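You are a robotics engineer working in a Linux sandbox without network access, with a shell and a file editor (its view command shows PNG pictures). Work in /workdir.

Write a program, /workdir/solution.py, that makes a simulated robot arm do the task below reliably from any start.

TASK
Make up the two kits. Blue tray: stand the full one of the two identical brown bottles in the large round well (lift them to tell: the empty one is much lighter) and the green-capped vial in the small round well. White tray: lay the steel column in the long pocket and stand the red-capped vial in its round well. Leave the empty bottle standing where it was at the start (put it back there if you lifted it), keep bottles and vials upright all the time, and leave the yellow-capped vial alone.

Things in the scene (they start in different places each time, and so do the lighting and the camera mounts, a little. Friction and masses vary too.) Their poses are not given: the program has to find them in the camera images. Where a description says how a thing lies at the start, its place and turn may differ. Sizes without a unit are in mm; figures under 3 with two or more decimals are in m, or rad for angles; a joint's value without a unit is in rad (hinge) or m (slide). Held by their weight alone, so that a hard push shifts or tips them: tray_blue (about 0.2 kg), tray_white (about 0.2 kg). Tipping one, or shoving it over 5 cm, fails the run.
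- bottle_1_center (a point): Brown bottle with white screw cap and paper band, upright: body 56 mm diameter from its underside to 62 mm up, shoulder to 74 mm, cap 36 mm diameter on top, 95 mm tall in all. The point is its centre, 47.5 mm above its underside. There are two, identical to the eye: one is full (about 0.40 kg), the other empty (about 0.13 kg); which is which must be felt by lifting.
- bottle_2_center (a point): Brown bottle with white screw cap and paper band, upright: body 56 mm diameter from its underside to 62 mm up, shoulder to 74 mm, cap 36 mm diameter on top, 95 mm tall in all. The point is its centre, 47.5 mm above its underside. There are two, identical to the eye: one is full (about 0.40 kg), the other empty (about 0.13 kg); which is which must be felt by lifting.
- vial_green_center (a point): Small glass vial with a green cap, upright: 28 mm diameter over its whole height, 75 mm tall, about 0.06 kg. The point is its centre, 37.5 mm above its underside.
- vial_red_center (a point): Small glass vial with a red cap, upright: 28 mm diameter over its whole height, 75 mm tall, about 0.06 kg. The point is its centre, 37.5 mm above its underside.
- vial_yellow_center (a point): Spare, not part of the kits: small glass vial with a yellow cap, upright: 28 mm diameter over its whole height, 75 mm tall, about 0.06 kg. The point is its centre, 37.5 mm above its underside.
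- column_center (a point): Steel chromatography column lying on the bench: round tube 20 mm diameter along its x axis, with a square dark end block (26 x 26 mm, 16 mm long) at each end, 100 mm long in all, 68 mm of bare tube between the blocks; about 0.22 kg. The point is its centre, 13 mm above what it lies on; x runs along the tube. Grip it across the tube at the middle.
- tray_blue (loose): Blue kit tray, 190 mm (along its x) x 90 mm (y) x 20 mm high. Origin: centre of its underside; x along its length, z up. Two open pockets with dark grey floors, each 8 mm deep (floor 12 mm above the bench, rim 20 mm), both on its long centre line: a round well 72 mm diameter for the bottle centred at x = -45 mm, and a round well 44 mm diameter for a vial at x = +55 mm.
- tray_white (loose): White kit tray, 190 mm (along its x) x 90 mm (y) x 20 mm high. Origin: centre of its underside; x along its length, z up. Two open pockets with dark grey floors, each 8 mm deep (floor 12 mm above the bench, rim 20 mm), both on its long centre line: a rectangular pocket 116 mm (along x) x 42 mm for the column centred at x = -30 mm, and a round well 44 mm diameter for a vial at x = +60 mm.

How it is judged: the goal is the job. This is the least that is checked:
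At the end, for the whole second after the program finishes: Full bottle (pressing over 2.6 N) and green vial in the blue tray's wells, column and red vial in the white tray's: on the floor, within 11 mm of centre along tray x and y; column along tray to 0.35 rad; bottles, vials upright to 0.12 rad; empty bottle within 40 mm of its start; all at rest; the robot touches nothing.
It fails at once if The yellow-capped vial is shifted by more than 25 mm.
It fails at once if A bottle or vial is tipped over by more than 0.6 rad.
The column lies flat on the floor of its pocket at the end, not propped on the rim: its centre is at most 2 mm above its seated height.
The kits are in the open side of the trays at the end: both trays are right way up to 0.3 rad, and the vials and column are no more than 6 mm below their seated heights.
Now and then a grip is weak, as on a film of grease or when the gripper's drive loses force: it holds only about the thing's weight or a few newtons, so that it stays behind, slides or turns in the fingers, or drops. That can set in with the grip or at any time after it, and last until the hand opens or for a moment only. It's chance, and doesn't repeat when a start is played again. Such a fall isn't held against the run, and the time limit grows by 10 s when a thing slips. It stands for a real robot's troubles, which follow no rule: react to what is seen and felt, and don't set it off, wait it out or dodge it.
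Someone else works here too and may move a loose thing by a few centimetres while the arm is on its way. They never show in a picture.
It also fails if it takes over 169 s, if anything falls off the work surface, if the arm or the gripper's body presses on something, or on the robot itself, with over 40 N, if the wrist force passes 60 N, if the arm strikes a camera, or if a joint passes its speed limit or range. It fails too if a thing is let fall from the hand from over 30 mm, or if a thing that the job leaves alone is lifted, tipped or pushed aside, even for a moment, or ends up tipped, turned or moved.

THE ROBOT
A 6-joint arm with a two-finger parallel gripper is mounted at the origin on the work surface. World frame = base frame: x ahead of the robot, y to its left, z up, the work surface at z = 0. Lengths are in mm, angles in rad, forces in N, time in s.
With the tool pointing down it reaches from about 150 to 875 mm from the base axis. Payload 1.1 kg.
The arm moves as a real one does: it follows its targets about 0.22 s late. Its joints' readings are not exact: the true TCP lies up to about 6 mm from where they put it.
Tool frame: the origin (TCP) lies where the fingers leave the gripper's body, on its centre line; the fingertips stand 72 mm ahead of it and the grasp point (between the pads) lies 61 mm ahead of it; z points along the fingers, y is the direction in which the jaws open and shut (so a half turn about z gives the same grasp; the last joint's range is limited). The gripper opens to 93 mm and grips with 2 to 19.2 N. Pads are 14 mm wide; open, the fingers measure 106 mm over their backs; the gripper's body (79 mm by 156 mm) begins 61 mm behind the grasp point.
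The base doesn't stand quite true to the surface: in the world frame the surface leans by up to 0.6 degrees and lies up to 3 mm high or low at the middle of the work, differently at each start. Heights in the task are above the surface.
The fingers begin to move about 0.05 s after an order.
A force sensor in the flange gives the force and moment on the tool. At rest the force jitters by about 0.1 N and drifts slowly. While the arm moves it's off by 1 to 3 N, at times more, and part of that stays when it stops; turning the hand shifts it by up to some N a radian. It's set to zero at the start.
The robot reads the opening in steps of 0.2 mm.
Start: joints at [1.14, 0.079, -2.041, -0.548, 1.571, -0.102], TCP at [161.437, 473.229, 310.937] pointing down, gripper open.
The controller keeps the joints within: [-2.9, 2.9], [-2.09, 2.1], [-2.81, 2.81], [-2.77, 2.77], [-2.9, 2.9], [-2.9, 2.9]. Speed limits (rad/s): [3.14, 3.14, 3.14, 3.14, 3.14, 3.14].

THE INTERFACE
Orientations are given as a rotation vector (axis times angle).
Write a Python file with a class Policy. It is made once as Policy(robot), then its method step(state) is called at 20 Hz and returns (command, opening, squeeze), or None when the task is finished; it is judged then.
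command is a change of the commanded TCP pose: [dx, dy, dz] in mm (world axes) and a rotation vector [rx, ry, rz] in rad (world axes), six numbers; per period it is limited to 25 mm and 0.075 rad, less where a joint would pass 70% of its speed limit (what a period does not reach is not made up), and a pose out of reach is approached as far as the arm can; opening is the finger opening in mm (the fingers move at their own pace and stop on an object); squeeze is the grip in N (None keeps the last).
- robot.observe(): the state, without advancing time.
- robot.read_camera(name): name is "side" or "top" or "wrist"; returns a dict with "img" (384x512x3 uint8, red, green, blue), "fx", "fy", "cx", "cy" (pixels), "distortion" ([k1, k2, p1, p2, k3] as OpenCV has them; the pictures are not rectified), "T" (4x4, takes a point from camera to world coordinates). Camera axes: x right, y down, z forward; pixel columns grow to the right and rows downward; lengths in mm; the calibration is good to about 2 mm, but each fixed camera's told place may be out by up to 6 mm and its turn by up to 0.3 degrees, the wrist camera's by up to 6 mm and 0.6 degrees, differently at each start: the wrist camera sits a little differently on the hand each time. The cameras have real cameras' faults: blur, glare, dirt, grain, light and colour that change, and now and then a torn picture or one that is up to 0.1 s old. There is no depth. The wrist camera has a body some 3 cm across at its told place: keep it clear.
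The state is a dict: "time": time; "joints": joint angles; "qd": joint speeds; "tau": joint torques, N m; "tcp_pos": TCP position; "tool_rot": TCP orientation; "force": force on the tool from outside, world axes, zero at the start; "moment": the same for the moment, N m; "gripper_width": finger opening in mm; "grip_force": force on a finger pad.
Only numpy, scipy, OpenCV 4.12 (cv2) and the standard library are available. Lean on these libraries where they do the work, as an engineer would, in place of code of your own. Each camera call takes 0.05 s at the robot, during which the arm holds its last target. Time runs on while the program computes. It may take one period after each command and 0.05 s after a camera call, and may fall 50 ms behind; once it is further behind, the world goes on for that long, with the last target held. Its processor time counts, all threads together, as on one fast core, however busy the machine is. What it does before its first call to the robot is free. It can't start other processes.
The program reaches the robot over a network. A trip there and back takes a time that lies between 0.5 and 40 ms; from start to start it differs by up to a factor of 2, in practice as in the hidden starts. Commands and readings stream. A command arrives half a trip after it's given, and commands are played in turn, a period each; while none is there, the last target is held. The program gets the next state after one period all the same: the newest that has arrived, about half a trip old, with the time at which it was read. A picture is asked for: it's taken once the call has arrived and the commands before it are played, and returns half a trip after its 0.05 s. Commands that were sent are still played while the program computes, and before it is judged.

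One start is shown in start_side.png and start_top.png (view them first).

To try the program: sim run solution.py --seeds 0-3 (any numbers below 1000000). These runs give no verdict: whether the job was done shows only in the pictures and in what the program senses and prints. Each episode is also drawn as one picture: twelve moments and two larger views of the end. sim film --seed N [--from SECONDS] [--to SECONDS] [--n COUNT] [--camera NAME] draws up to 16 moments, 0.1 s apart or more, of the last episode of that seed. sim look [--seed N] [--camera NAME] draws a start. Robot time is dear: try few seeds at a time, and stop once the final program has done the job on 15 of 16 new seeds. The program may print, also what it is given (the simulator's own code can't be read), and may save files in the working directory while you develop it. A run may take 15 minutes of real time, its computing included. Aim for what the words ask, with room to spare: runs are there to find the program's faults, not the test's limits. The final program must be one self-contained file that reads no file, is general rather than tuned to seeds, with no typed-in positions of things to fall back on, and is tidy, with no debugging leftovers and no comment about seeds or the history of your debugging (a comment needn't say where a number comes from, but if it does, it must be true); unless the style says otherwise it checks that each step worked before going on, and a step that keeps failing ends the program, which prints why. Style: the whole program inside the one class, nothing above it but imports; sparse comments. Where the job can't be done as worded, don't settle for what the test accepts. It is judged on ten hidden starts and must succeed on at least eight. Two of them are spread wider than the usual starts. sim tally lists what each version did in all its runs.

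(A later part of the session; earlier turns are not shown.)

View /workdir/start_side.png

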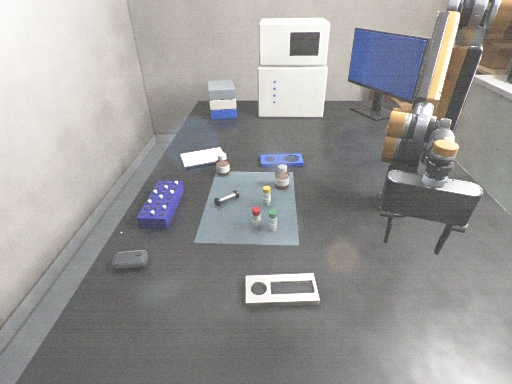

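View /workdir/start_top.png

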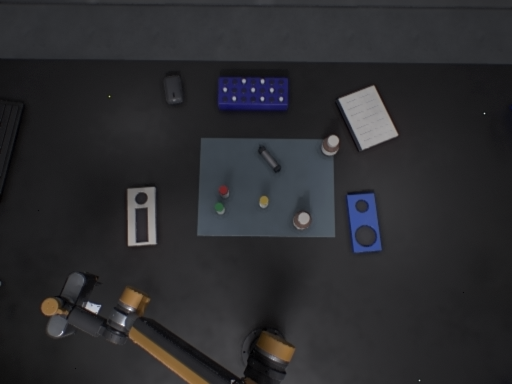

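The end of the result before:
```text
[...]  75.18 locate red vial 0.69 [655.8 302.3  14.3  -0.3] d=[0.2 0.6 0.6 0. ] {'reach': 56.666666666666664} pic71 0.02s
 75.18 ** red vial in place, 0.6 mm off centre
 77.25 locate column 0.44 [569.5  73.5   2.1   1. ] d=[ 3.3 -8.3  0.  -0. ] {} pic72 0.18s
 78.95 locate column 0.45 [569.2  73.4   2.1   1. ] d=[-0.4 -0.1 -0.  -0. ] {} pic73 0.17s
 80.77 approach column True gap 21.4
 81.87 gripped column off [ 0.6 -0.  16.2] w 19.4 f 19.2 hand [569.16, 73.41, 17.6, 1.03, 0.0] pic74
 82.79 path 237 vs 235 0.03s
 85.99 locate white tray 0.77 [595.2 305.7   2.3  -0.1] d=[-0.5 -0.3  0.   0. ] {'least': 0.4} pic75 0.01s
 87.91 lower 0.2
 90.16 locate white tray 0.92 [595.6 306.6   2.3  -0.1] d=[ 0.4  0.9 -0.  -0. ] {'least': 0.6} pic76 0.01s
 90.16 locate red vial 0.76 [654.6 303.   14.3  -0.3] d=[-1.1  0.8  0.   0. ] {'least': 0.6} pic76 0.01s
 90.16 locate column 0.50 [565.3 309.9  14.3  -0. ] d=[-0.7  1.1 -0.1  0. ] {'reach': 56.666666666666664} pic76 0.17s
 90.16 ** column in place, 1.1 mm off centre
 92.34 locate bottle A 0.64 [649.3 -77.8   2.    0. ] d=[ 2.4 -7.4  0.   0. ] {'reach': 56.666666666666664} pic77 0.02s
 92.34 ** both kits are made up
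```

View /workdir/m.png

```bash
cd /workdir; python3 tools.py log 1 23.3 26.2 | awk 'NR%2'; echo; python3 tools.py log 1 31.8 34.2; echo; python3 tools.py log 1 58.8 59.9; echo; python3 tools.py log 1 87 88.3
```

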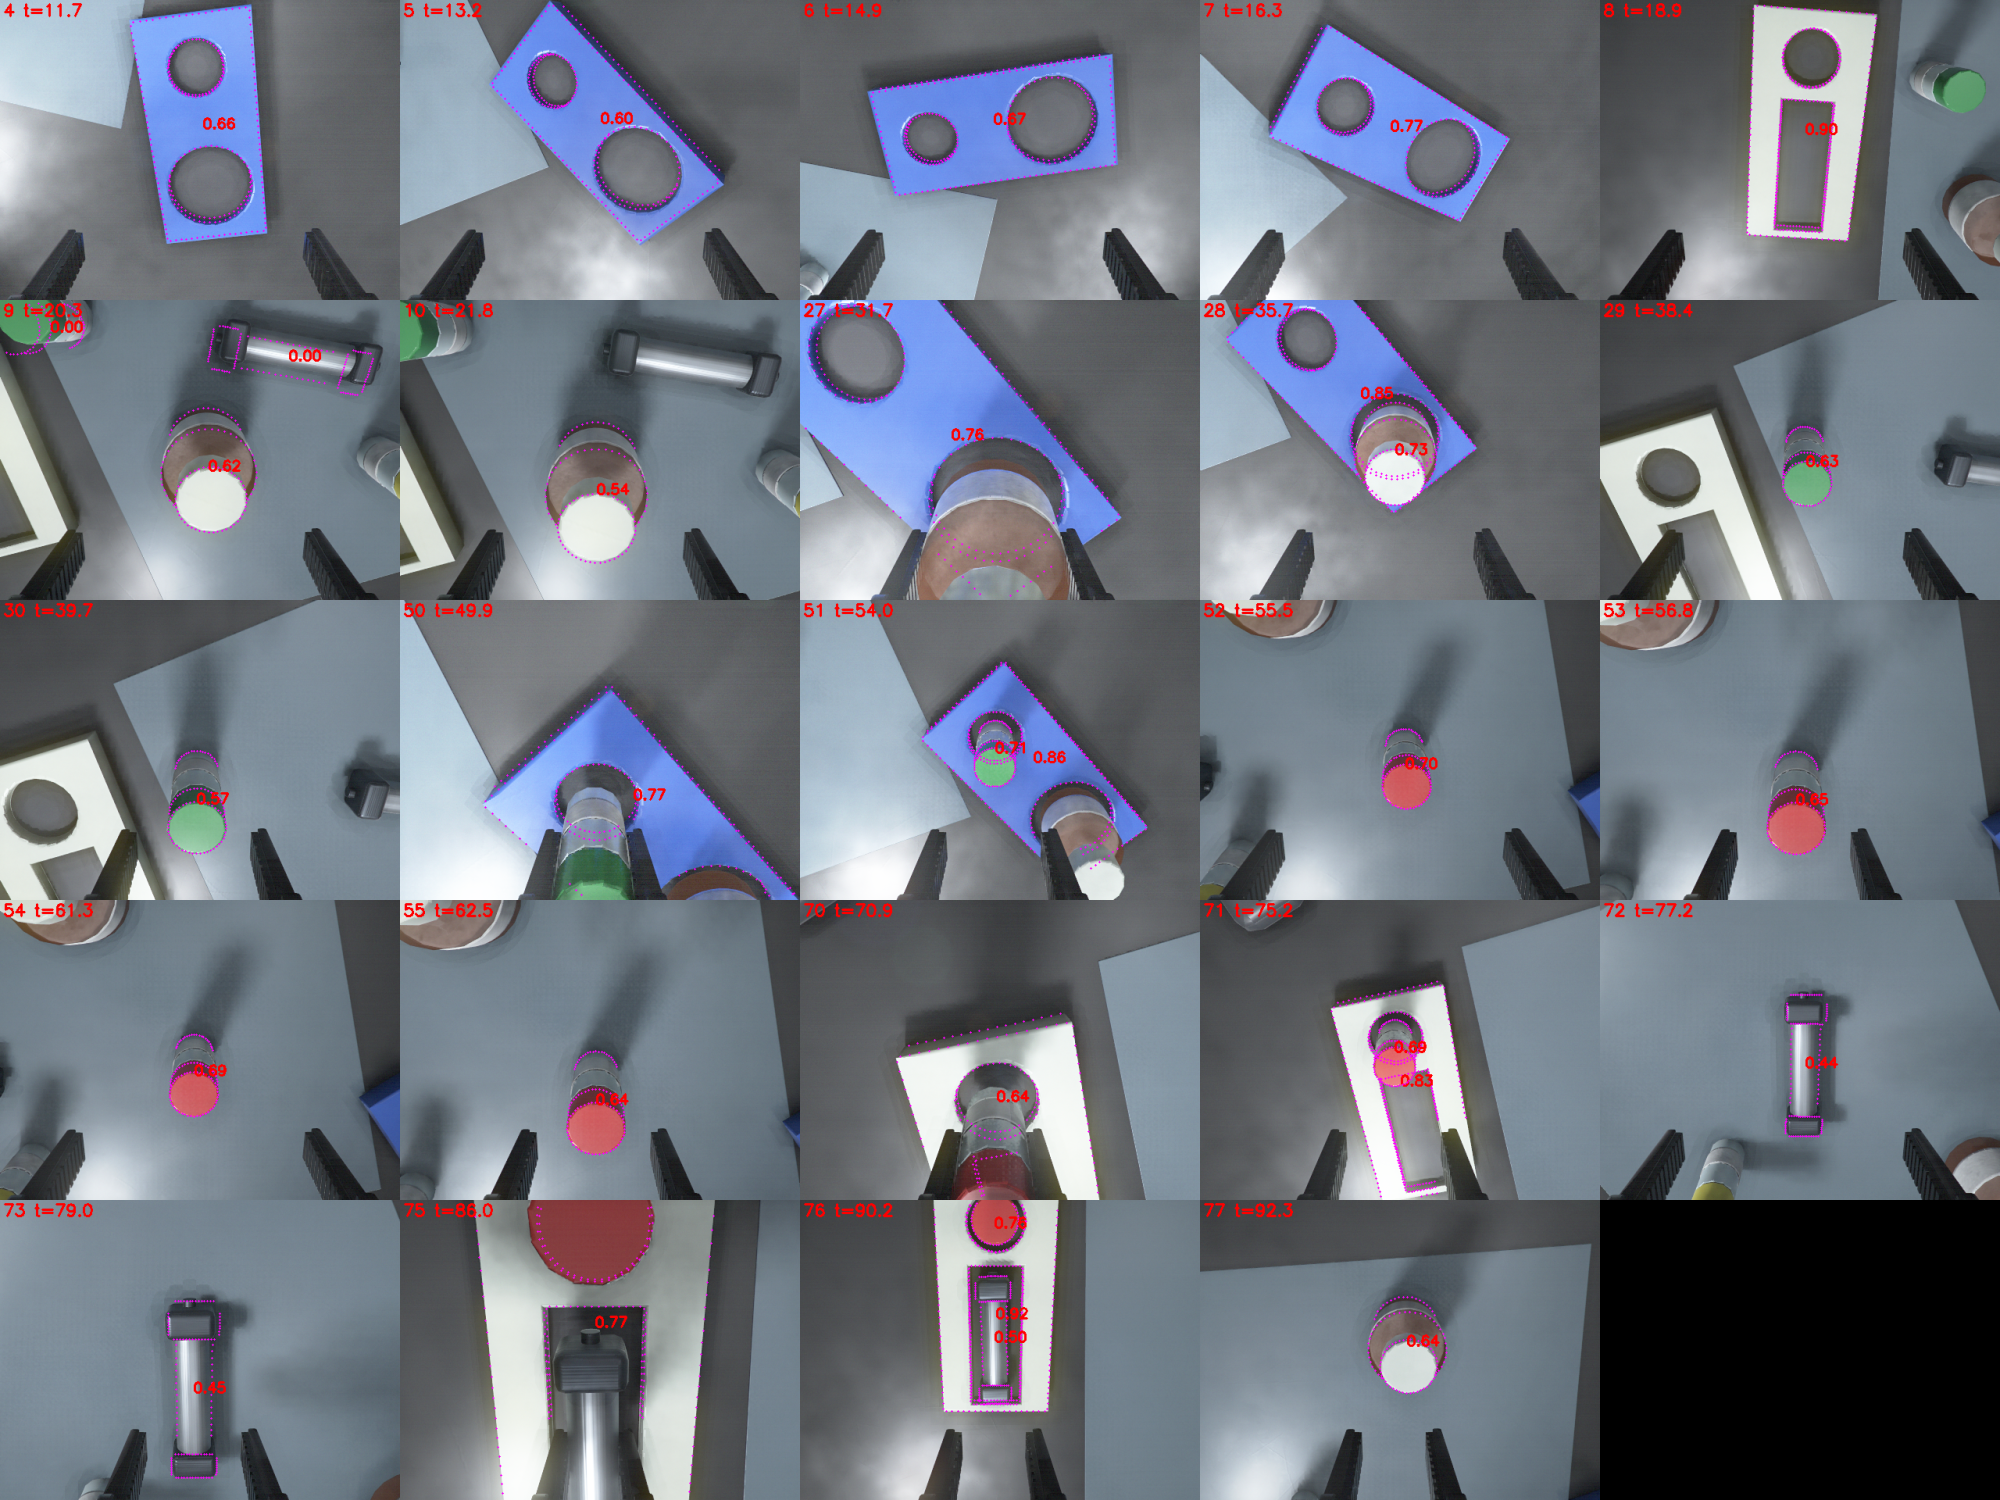

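```text
23.32 [525.3 151.6  51.5] [525.1 151.1  48.1] [-5.3  0.8  0.3] w 76.1 op 76.0 g 0.0
23.43 [525.4 151.7  50.1] [525.1 151.1  48.1] [-4.8  1.1  0.5] w 76.1 op 76.0 g 0.0
23.52 [525.5 151.7  49.6] [525.1 151.1  48.1] [-4.9  1.   0.7] w 76.1 op 73.7 g 0.0
23.62 [525.5 151.7  49.3] [525.1 151.1  48.1] [-4.7  0.8  0.8] w 74.8 op 69.0 g 0.0
23.73 [525.5 151.7  49.2] [525.1 151.1  48.1] [-4.9  1.1  0.3] w 70.7 op 64.3 g 0.0
23.82 [525.5 151.7  49. ] [525.1 151.1  48.1] [-4.2  0.8  0.5] w 66.1 op 62.0 g 0.0
23.93 [525.5 151.7  49. ] [525.1 151.1  48.1] [-4.8  1.   0.5] w 62.7 op 62.0 g 0.0
24.02 [525.5 151.7  48.9] [525.1 151.1  48.1] [-4.5  1.2  0.4] w 62.1 op 58.7 g 0.0
24.12 [525.4 151.7  48.9] [525.1 151.1  48.1] [-4.6  0.8  0.7] w 59.8 op 55.3 g 0.0
24.23 [525.4 151.5  48.9] [525.1 151.1  48.1] [-5.   0.5  1.2] w 56.5 op 52.0 g 0.4
24.32 [525.4 151.4  48.8] [525.1 151.1  48.1] [-4.7  1.5  0.8] w 55.3 op 52.0 g 19.2
24.43 [525.4 151.4  48.8] [525.1 151.1  48.1] [-4.7  0.9  0.3] w 55.3 op 0.0 g 19.2
24.52 [525.4 151.4  48.8] [525.1 151.1  48.1] [-4.7  1.1  0.3] w 55.3 op 0.0 g 19.2
24.62 [525.4 151.4  48.8] [525.1 151.1  48.3] [-5.1  1.3  0.3] w 55.3 op 0.0 g 19.2
24.79 [525.4 151.4  48.8] [525.1 151.1  49.6] [-4.8  1.1  0.6] w 55.3 op 0.0 g 19.2
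24.89 [525.4 151.4  48.8] [525.1 151.1  52.3] [-5.1  0.9  0.6] w 55.3 op 0.0 g 19.2
24.99 [525.3 151.5  48.8] [525.1 151.1  56. ] [-4.   1.1 -0.4] w 55.3 op 0.0 g 19.2
25.09 [524.3 151.3  49.3] [525.1 151.1  58.6] [-4.1  0.8 -4.1] w 55.3 op 0.0 g 19.2
25.19 [524.1 151.3  52.1] [525.1 151.1  60. ] [-4.3  0.7 -4.2] w 55.3 op 0.0 g 19.2
25.29 [524.3 151.3  55.6] [525.1 151.1  60.1] [-4.4  1.1 -4.1] w 55.3 op 0.0 g 19.2
25.39 [524.4 151.4  58. ] [525.1 151.1  60.1] [-5.5  1.  -4.5] w 55.3 op 0.0 g 19.2
25.49 [524.7 151.4  59.3] [525.1 151.1  60.1] [-4.9  0.8 -4.9] w 55.3 op 0.0 g 19.2
25.59 [525.  151.5  60.1] [525.1 151.1  60.1] [-5.1  1.1 -4.6] w 55.3 op 0.0 g 19.2
25.69 [525.1 151.5  60.4] [525.1 151.1  60.1] [-4.6  1.1 -4.8] w 55.3 op 0.0 g 19.2
25.79 [525.2 151.5  60.5] [525.1 151.1  60.1] [-4.7  0.9 -4.9] w 55.3 op 0.0 g 19.2
25.89 [525.3 151.5  60.7] [525.1 151.1  60.1] [-4.8  1.1 -4.7] w 55.3 op 0.0 g 19.2
25.99 [525.3 151.6  60.7] [525.1 151.1  60.1] [-4.8  1.  -4.5] w 55.3 op 0.0 g 19.2
26.17 [525.4 151.6  60.8] [523.4 150.4  60.8] [-4.9  1.1 -4.7] w 55.3 op 0.0 g 19.2

31.82 [ 341.7 -316.8   77.2] [ 341.  -317.9   76.5] [-5.3  1.4 -4.2] w 55.3 op 0.0 g 19.2
31.88 [ 341.7 -316.8   77.2] [ 340.6 -318.1   76.5] [-5.4  1.6 -4.1] w 55.3 op 0.0 g 19.2
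31.93 [ 341.7 -316.9   77.2] [ 340.3 -318.3   76.5] [-5.1  1.3 -4.6] w 55.3 op 0.0 g 19.2
31.98 [ 341.6 -317.    77.2] [ 340.2 -318.4   76.5] [-5.1  1.8 -4. ] w 55.3 op 0.0 g 19.2
32.02 [ 341.4 -317.2   77.2] [ 340.2 -318.4   76.5] [-5.   1.6 -4.5] w 55.3 op 0.0 g 19.2
32.08 [ 341.3 -317.4   77.2] [ 340.2 -318.4   76.5] [-5.2  1.6 -4.3] w 55.3 op 0.0 g 19.2
32.12 [ 341.1 -317.6   77.2] [ 340.2 -318.4   75. ] [-4.8  1.2 -4.3] w 55.3 op 0.0 g 19.2
32.17 [ 340.9 -317.7   77.2] [ 340.2 -318.4   73.5] [-5.1  1.4 -4.4] w 55.3 op 0.0 g 19.2
32.23 [ 340.8 -317.9   77.2] [ 340.2 -318.4   72. ] [-5.1  1.2 -4.2] w 55.3 op 0.0 g 19.2
32.27 [ 340.7 -317.9   77. ] [ 340.2 -318.4   70.5] [-5.1  1.3 -3.9] w 55.3 op 0.0 g 19.2
32.33 [ 340.8 -318.1   76.6] [ 340.2 -318.4   69.1] [-5.4  1.2 -3.8] w 55.3 op 0.0 g 19.2
32.38 [ 340.8 -318.2   75.9] [ 340.2 -318.4   68. ] [-4.8  1.8 -3.9] w 55.3 op 0.0 g 19.2
32.42 [ 340.9 -318.3   74.8] [ 340.2 -318.4   67.1] [-5.   1.6 -4. ] w 55.3 op 0.0 g 19.2
32.48 [ 340.9 -318.3   73.5] [ 340.2 -318.4   66.4] [-5.   1.  -3.5] w 55.3 op 0.0 g 19.2
32.52 [ 340.7 -318.2   72.1] [ 340.2 -318.4   65.8] [-4.8  1.  -3.7] w 55.3 op 0.0 g 19.2
32.58 [ 340.6 -318.1   70.8] [ 340.2 -318.4   65.3] [-4.7  0.8 -4. ] w 55.3 op 0.0 g 19.2
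32.62 [ 340.5 -318.    69.6] [ 340.2 -318.4   64.8] [-5.1  0.9 -3.8] w 55.3 op 0.0 g 19.2
32.67 [ 340.5 -317.9   68.6] [ 340.2 -318.4   64.3] [-5.1  0.9 -3.9] w 55.3 op 0.0 g 19.2
32.73 [ 340.5 -317.9   67.8] [ 340.2 -318.4   63.8] [-5.   0.9 -3.4] w 55.3 op 0.0 g 19.2
32.77 [ 340.5 -317.9   67.1] [ 340.2 -318.4   63.3] [-5.4  1.3 -3.7] w 55.3 op 0.0 g 19.2
32.83 [ 340.5 -317.9   66.5] [ 340.2 -318.4   62.8] [-4.8  0.9 -3.7] w 55.3 op 0.0 g 19.2
32.88 [ 340.5 -317.9   66. ] [ 340.2 -318.4   62.3] [-5.2  1.  -3.2] w 55.3 op 0.0 g 19.2
32.92 [ 340.5 -317.9   65.4] [ 340.2 -318.4   61.8] [-4.6  0.8 -3.3] w 55.3 op 0.0 g 19.2
32.98 [ 340.5 -317.9   64.9] [ 340.2 -318.4   61.3] [-5.1  1.  -3.3] w 55.3 op 0.0 g 19.2
33.02 [ 340.4 -317.9   64.4] [ 340.2 -318.4   60.8] [-5.   1.  -3.6] w 55.3 op 0.0 g 19.2
33.08 [ 340.4 -317.9   63.9] [ 340.2 -318.4   60.3] [-5.2  0.9 -3.7] w 55.3 op 0.0 g 19.2
33.12 [ 340.4 -317.9   63.3] [ 340.2 -318.4   59.8] [-5.4  0.9 -3.7] w 55.3 op 0.0 g 19.2
33.17 [ 340.4 -317.9   62.8] [ 340.2 -318.4   59.3] [-5.1  0.8 -3.4] w 55.3 op 0.0 g 19.2
33.23 [ 340.5 -318.    62.5] [ 340.2 -318.4   58.8] [-5.6  1.3  0. ] w 55.3 op 0.0 g 19.2
33.27 [ 340.7 -318.2   62.4] [ 340.2 -318.4   60.9] [-5.4  1.4  1.8] w 55.3 op 0.0 g 19.2
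33.33 [ 340.8 -318.3   62.3] [ 340.2 -318.4   60.9] [-5.2  2.3  4.4] w 55.3 op 0.0 g 19.2
33.38 [ 340.9 -318.4   62.2] [ 340.2 -318.4   60.9] [-5.9  2.2  6.4] w 55.3 op 0.0 g 19.2
33.42 [ 340.9 -318.4   62.1] [ 340.2 -318.4   60.9] [-5.3  2.3  6.3] w 55.3 op 0.0 g 19.2
33.48 [ 340.9 -318.4   62.1] [ 340.2 -318.4   60.9] [-5.2  1.8  6.1] w 55.3 op 0.0 g 19.2
33.52 [ 340.9 -318.4   62.1] [ 340.2 -318.4   60.9] [-5.3  2.5  6.1] w 55.3 op 56.0 g 19.2
33.58 [ 340.9 -318.4   62.1] [ 340.2 -318.4   60.9] [-5.2  1.9  6.5] w 55.3 op 57.7 g 19.2
33.62 [ 340.7 -318.2   61.8] [ 340.2 -318.4   60.9] [-5.6  0.5  0.6] w 55.6 op 59.4 g 0.3
33.67 [ 340.5 -318.1   61.5] [ 340.2 -318.4   60.9] [-4.9  1.3  0.1] w 56.7 op 61.1 g 0.0
33.73 [ 340.5 -318.    61.5] [ 340.2 -318.4   60.9] [-4.6  0.9  0.5] w 58.2 op 62.9 g 0.0
33.77 [ 340.5 -318.    61.4] [ 340.2 -318.4   60.9] [-5.   0.9  0.1] w 59.9 op 64.6 g 0.0
33.83 [ 340.5 -318.    61.4] [ 340.2 -318.4   60.9] [-4.7  1.   0.3] w 61.6 op 66.3 g 0.0
33.88 [ 340.5 -318.    61.4] [ 340.2 -318.4   60.9] [-4.9  0.6  0.5] w 63.3 op 68.0 g 0.0
33.92 [ 340.4 -317.9   61.4] [ 340.2 -318.4   60.9] [-4.7  1.   0.1] w 65.0 op 68.0 g 0.0
33.98 [ 340.4 -317.9   61.3] [ 340.2 -318.4   60.9] [-4.6  0.5  0.1] w 66.7 op 68.0 g 0.0
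34.02 [ 340.4 -317.9   61.3] [ 340.2 -318.4   60.9] [-4.7  0.6  0. ] w 67.6 op 68.0 g 0.0
34.08 [ 340.4 -317.9   61.3] [ 340.2 -318.4   61.8] [-4.8  0.4  0.6] w 67.9 op 68.0 g 0.0
34.12 [ 340.4 -317.9   61.3] [ 340.2 -318.4   64.2] [-4.7  0.6  0.2] w 67.9 op 68.0 g 0.0
34.17 [ 340.4 -317.9   61.3] [ 340.2 -318.4   68.4] [-4.8  0.5  0.1] w 67.9 op 68.0 g 0.0

58.83 [ 526.7 -115.4   46.8] [ 526.5 -115.9   46. ] [-4.6  0.6  0.4] w 34.2 op 32.3 g 0.0
58.88 [ 526.7 -115.4   46.7] [ 526.5 -115.9   46. ] [-4.8  0.7  0.3] w 34.0 op 30.7 g 0.0
58.93 [ 526.7 -115.4   46.7] [ 526.5 -115.9   46. ] [-4.4  1.   0.3] w 33.1 op 29.0 g 0.0
58.98 [ 526.7 -115.4   46.7] [ 526.5 -115.9   46. ] [-4.9  1.   0.2] w 31.7 op 27.3 g 0.0
59.03 [ 526.7 -115.4   46.7] [ 526.5 -115.9   46. ] [-4.6  0.7  0.4] w 30.2 op 25.7 g 0.0
59.08 [ 526.7 -115.4   46.7] [ 526.5 -115.9   46. ] [-5.   0.9  0.3] w 28.6 op 24.0 g 0.1
59.13 [ 526.7 -115.4   46.7] [ 526.5 -115.9   46. ] [-4.5  0.7  0.6] w 27.4 op 24.0 g 19.2
59.18 [ 526.7 -115.4   46.7] [ 526.5 -115.9   46. ] [-4.4  0.6  0.6] w 27.3 op 24.0 g 19.2
59.23 [ 526.7 -115.4   46.7] [ 526.5 -115.9   46. ] [-4.9  0.6  0.5] w 27.3 op 24.0 g 19.2
59.28 [ 526.7 -115.4   46.7] [ 526.5 -115.9   46. ] [-4.5  1.   0.6] w 27.3 op 0.0 g 19.2
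59.33 [ 526.7 -115.4   46.7] [ 526.5 -115.9   46. ] [-4.7  0.7  0.3] w 27.7 op 0.0 g 3.4
59.38 [ 526.7 -115.4   46.7] [ 526.5 -115.9   46. ] [-5.   0.6  0.4] w 27.9 op 0.0 g 1.4
59.43 [ 526.7 -115.4   46.7] [ 526.5 -115.9   46. ] [-4.5  0.8  0.2] w 27.9 op 0.0 g 1.3
59.48 [ 526.7 -115.4   46.7] [ 526.5 -115.9   46. ] [-4.5  0.9  0.4] w 27.9 op 28.5 g 1.2
59.53 [ 526.7 -115.4   46.7] [ 526.5 -115.9   46. ] [-4.7  0.6  0.4] w 27.9 op 30.2 g 1.2
59.58 [ 526.7 -115.4   46.7] [ 526.5 -115.9   46. ] [-4.6  1.   0.4] w 28.2 op 31.8 g 0.0
59.63 [ 526.7 -115.4   46.7] [ 526.5 -115.9   46. ] [-4.5  1.1  0.3] w 29.3 op 33.4 g 0.0
59.68 [ 526.7 -115.4   46.7] [ 526.5 -115.9   46. ] [-4.9  0.9  0.3] w 30.6 op 35.1 g 0.0
59.73 [ 526.7 -115.4   46.7] [ 526.5 -115.9   46. ] [-4.8  0.7  0.3] w 32.2 op 36.7 g 0.0
59.78 [ 526.7 -115.4   46.7] [ 526.5 -115.9   46. ] [-4.5  1.   0.1] w 33.9 op 38.4 g 0.0
59.83 [ 526.6 -115.3   46.6] [ 526.5 -115.9   46. ] [-4.6  0.9  0.1] w 35.4 op 40.0 g 0.0
59.88 [ 526.6 -115.3   46.6] [ 526.5 -115.9   46. ] [-4.2  0.8  0.1] w 37.1 op 40.0 g 0.0

87.01 [565.8 308.3  37.1] [565.6 307.8  33.3] [-4.4 -0.  -1.8] w 19.4 op 0.0 g 19.2
87.06 [565.8 308.3  36.5] [565.6 307.8  32.8] [-4.1 -0.1 -1.5] w 19.4 op 0.0 g 19.2
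87.11 [565.8 308.3  35.9] [565.6 307.8  32.3] [-4.5 -0.2 -1.1] w 19.4 op 0.0 g 19.2
87.16 [565.8 308.3  35.3] [565.6 307.8  31.8] [-4.8 -0.4 -1.5] w 19.4 op 0.0 g 19.2
87.21 [565.8 308.3  34.8] [565.6 307.8  31.3] [-4.2  0.1 -1.4] w 19.4 op 0.0 g 19.2
87.26 [565.8 308.3  34.2] [565.6 307.8  30.8] [-4.2  0.  -1.5] w 19.4 op 0.0 g 19.2
87.31 [565.8 308.3  33.7] [565.6 307.8  30.3] [-4.4  0.  -1.1] w 19.4 op 0.0 g 19.2
87.36 [565.7 308.3  33.2] [565.6 307.8  29.8] [-4.5  0.1 -1.6] w 19.4 op 0.0 g 19.2
87.41 [565.7 308.3  32.6] [565.6 307.8  29.3] [-4.4  0.4 -1.3] w 19.4 op 0.0 g 19.2
87.46 [565.7 308.3  32.1] [565.6 307.8  28.8] [-4.   0.1 -1.4] w 19.4 op 0.0 g 19.2
87.51 [565.7 308.2  31.6] [565.6 307.8  28.3] [-4.1  0.5 -1. ] w 19.4 op 0.0 g 19.2
87.56 [565.6 308.2  31. ] [565.6 307.8  27.8] [-4.1  0.3 -1.1] w 19.4 op 0.0 g 19.2
87.61 [565.7 308.3  30.7] [565.6 307.8  27.3] [-4.5 -0.2  1.3] w 19.4 op 0.0 g 19.2
87.66 [565.9 308.4  30.7] [565.6 307.8  29.2] [-5.1 -0.1  2.2] w 19.4 op 0.0 g 19.2
87.71 [566.1 308.5  30.6] [565.6 307.8  29.2] [-5.5 -0.2  3.7] w 19.4 op 0.0 g 19.2
87.76 [566.4 308.6  30.6] [565.6 307.8  29.2] [-5.4 -0.2  4.7] w 19.4 op 0.0 g 19.2
87.81 [566.5 308.6  30.6] [565.6 307.8  29.2] [-5.8  0.1  4.8] w 19.4 op 0.0 g 19.2
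87.86 [566.5 308.6  30.6] [565.6 307.8  29.2] [-5.5 -0.4  4.4] w 19.4 op 0.0 g 19.2
87.91 [566.5 308.6  30.6] [565.6 307.8  29.2] [-5.5 -0.4  4.2] w 19.4 op 20.1 g 19.2
87.96 [566.5 308.6  30.6] [565.6 307.8  29.2] [-5.2 -0.   4.6] w 19.4 op 21.8 g 19.2
88.01 [566.4 308.6  30.6] [565.6 307.8  29.2] [-4.1  0.5  2.7] w 19.9 op 23.6 g 3.7
88.06 [566.2 308.5  30.2] [565.6 307.8  29.2] [-4.5  0.4  0.2] w 20.9 op 25.3 g 0.0
88.11 [566.  308.4  29.7] [565.6 307.8  29.2] [-4.1  0.1  0.3] w 22.3 op 27.0 g 0.0
88.16 [566.  308.4  29.6] [565.6 307.8  29.2] [-4.4  0.3  0.4] w 24.0 op 27.0 g 0.0
88.21 [566.  308.4  29.6] [565.6 307.8  29.2] [-4.2  0.5  0.5] w 25.7 op 27.0 g 0.0
88.26 [566.  308.4  29.6] [565.6 307.8  29.2] [-4.3  0.5  0.7] w 26.5 op 27.0 g 0.0
```

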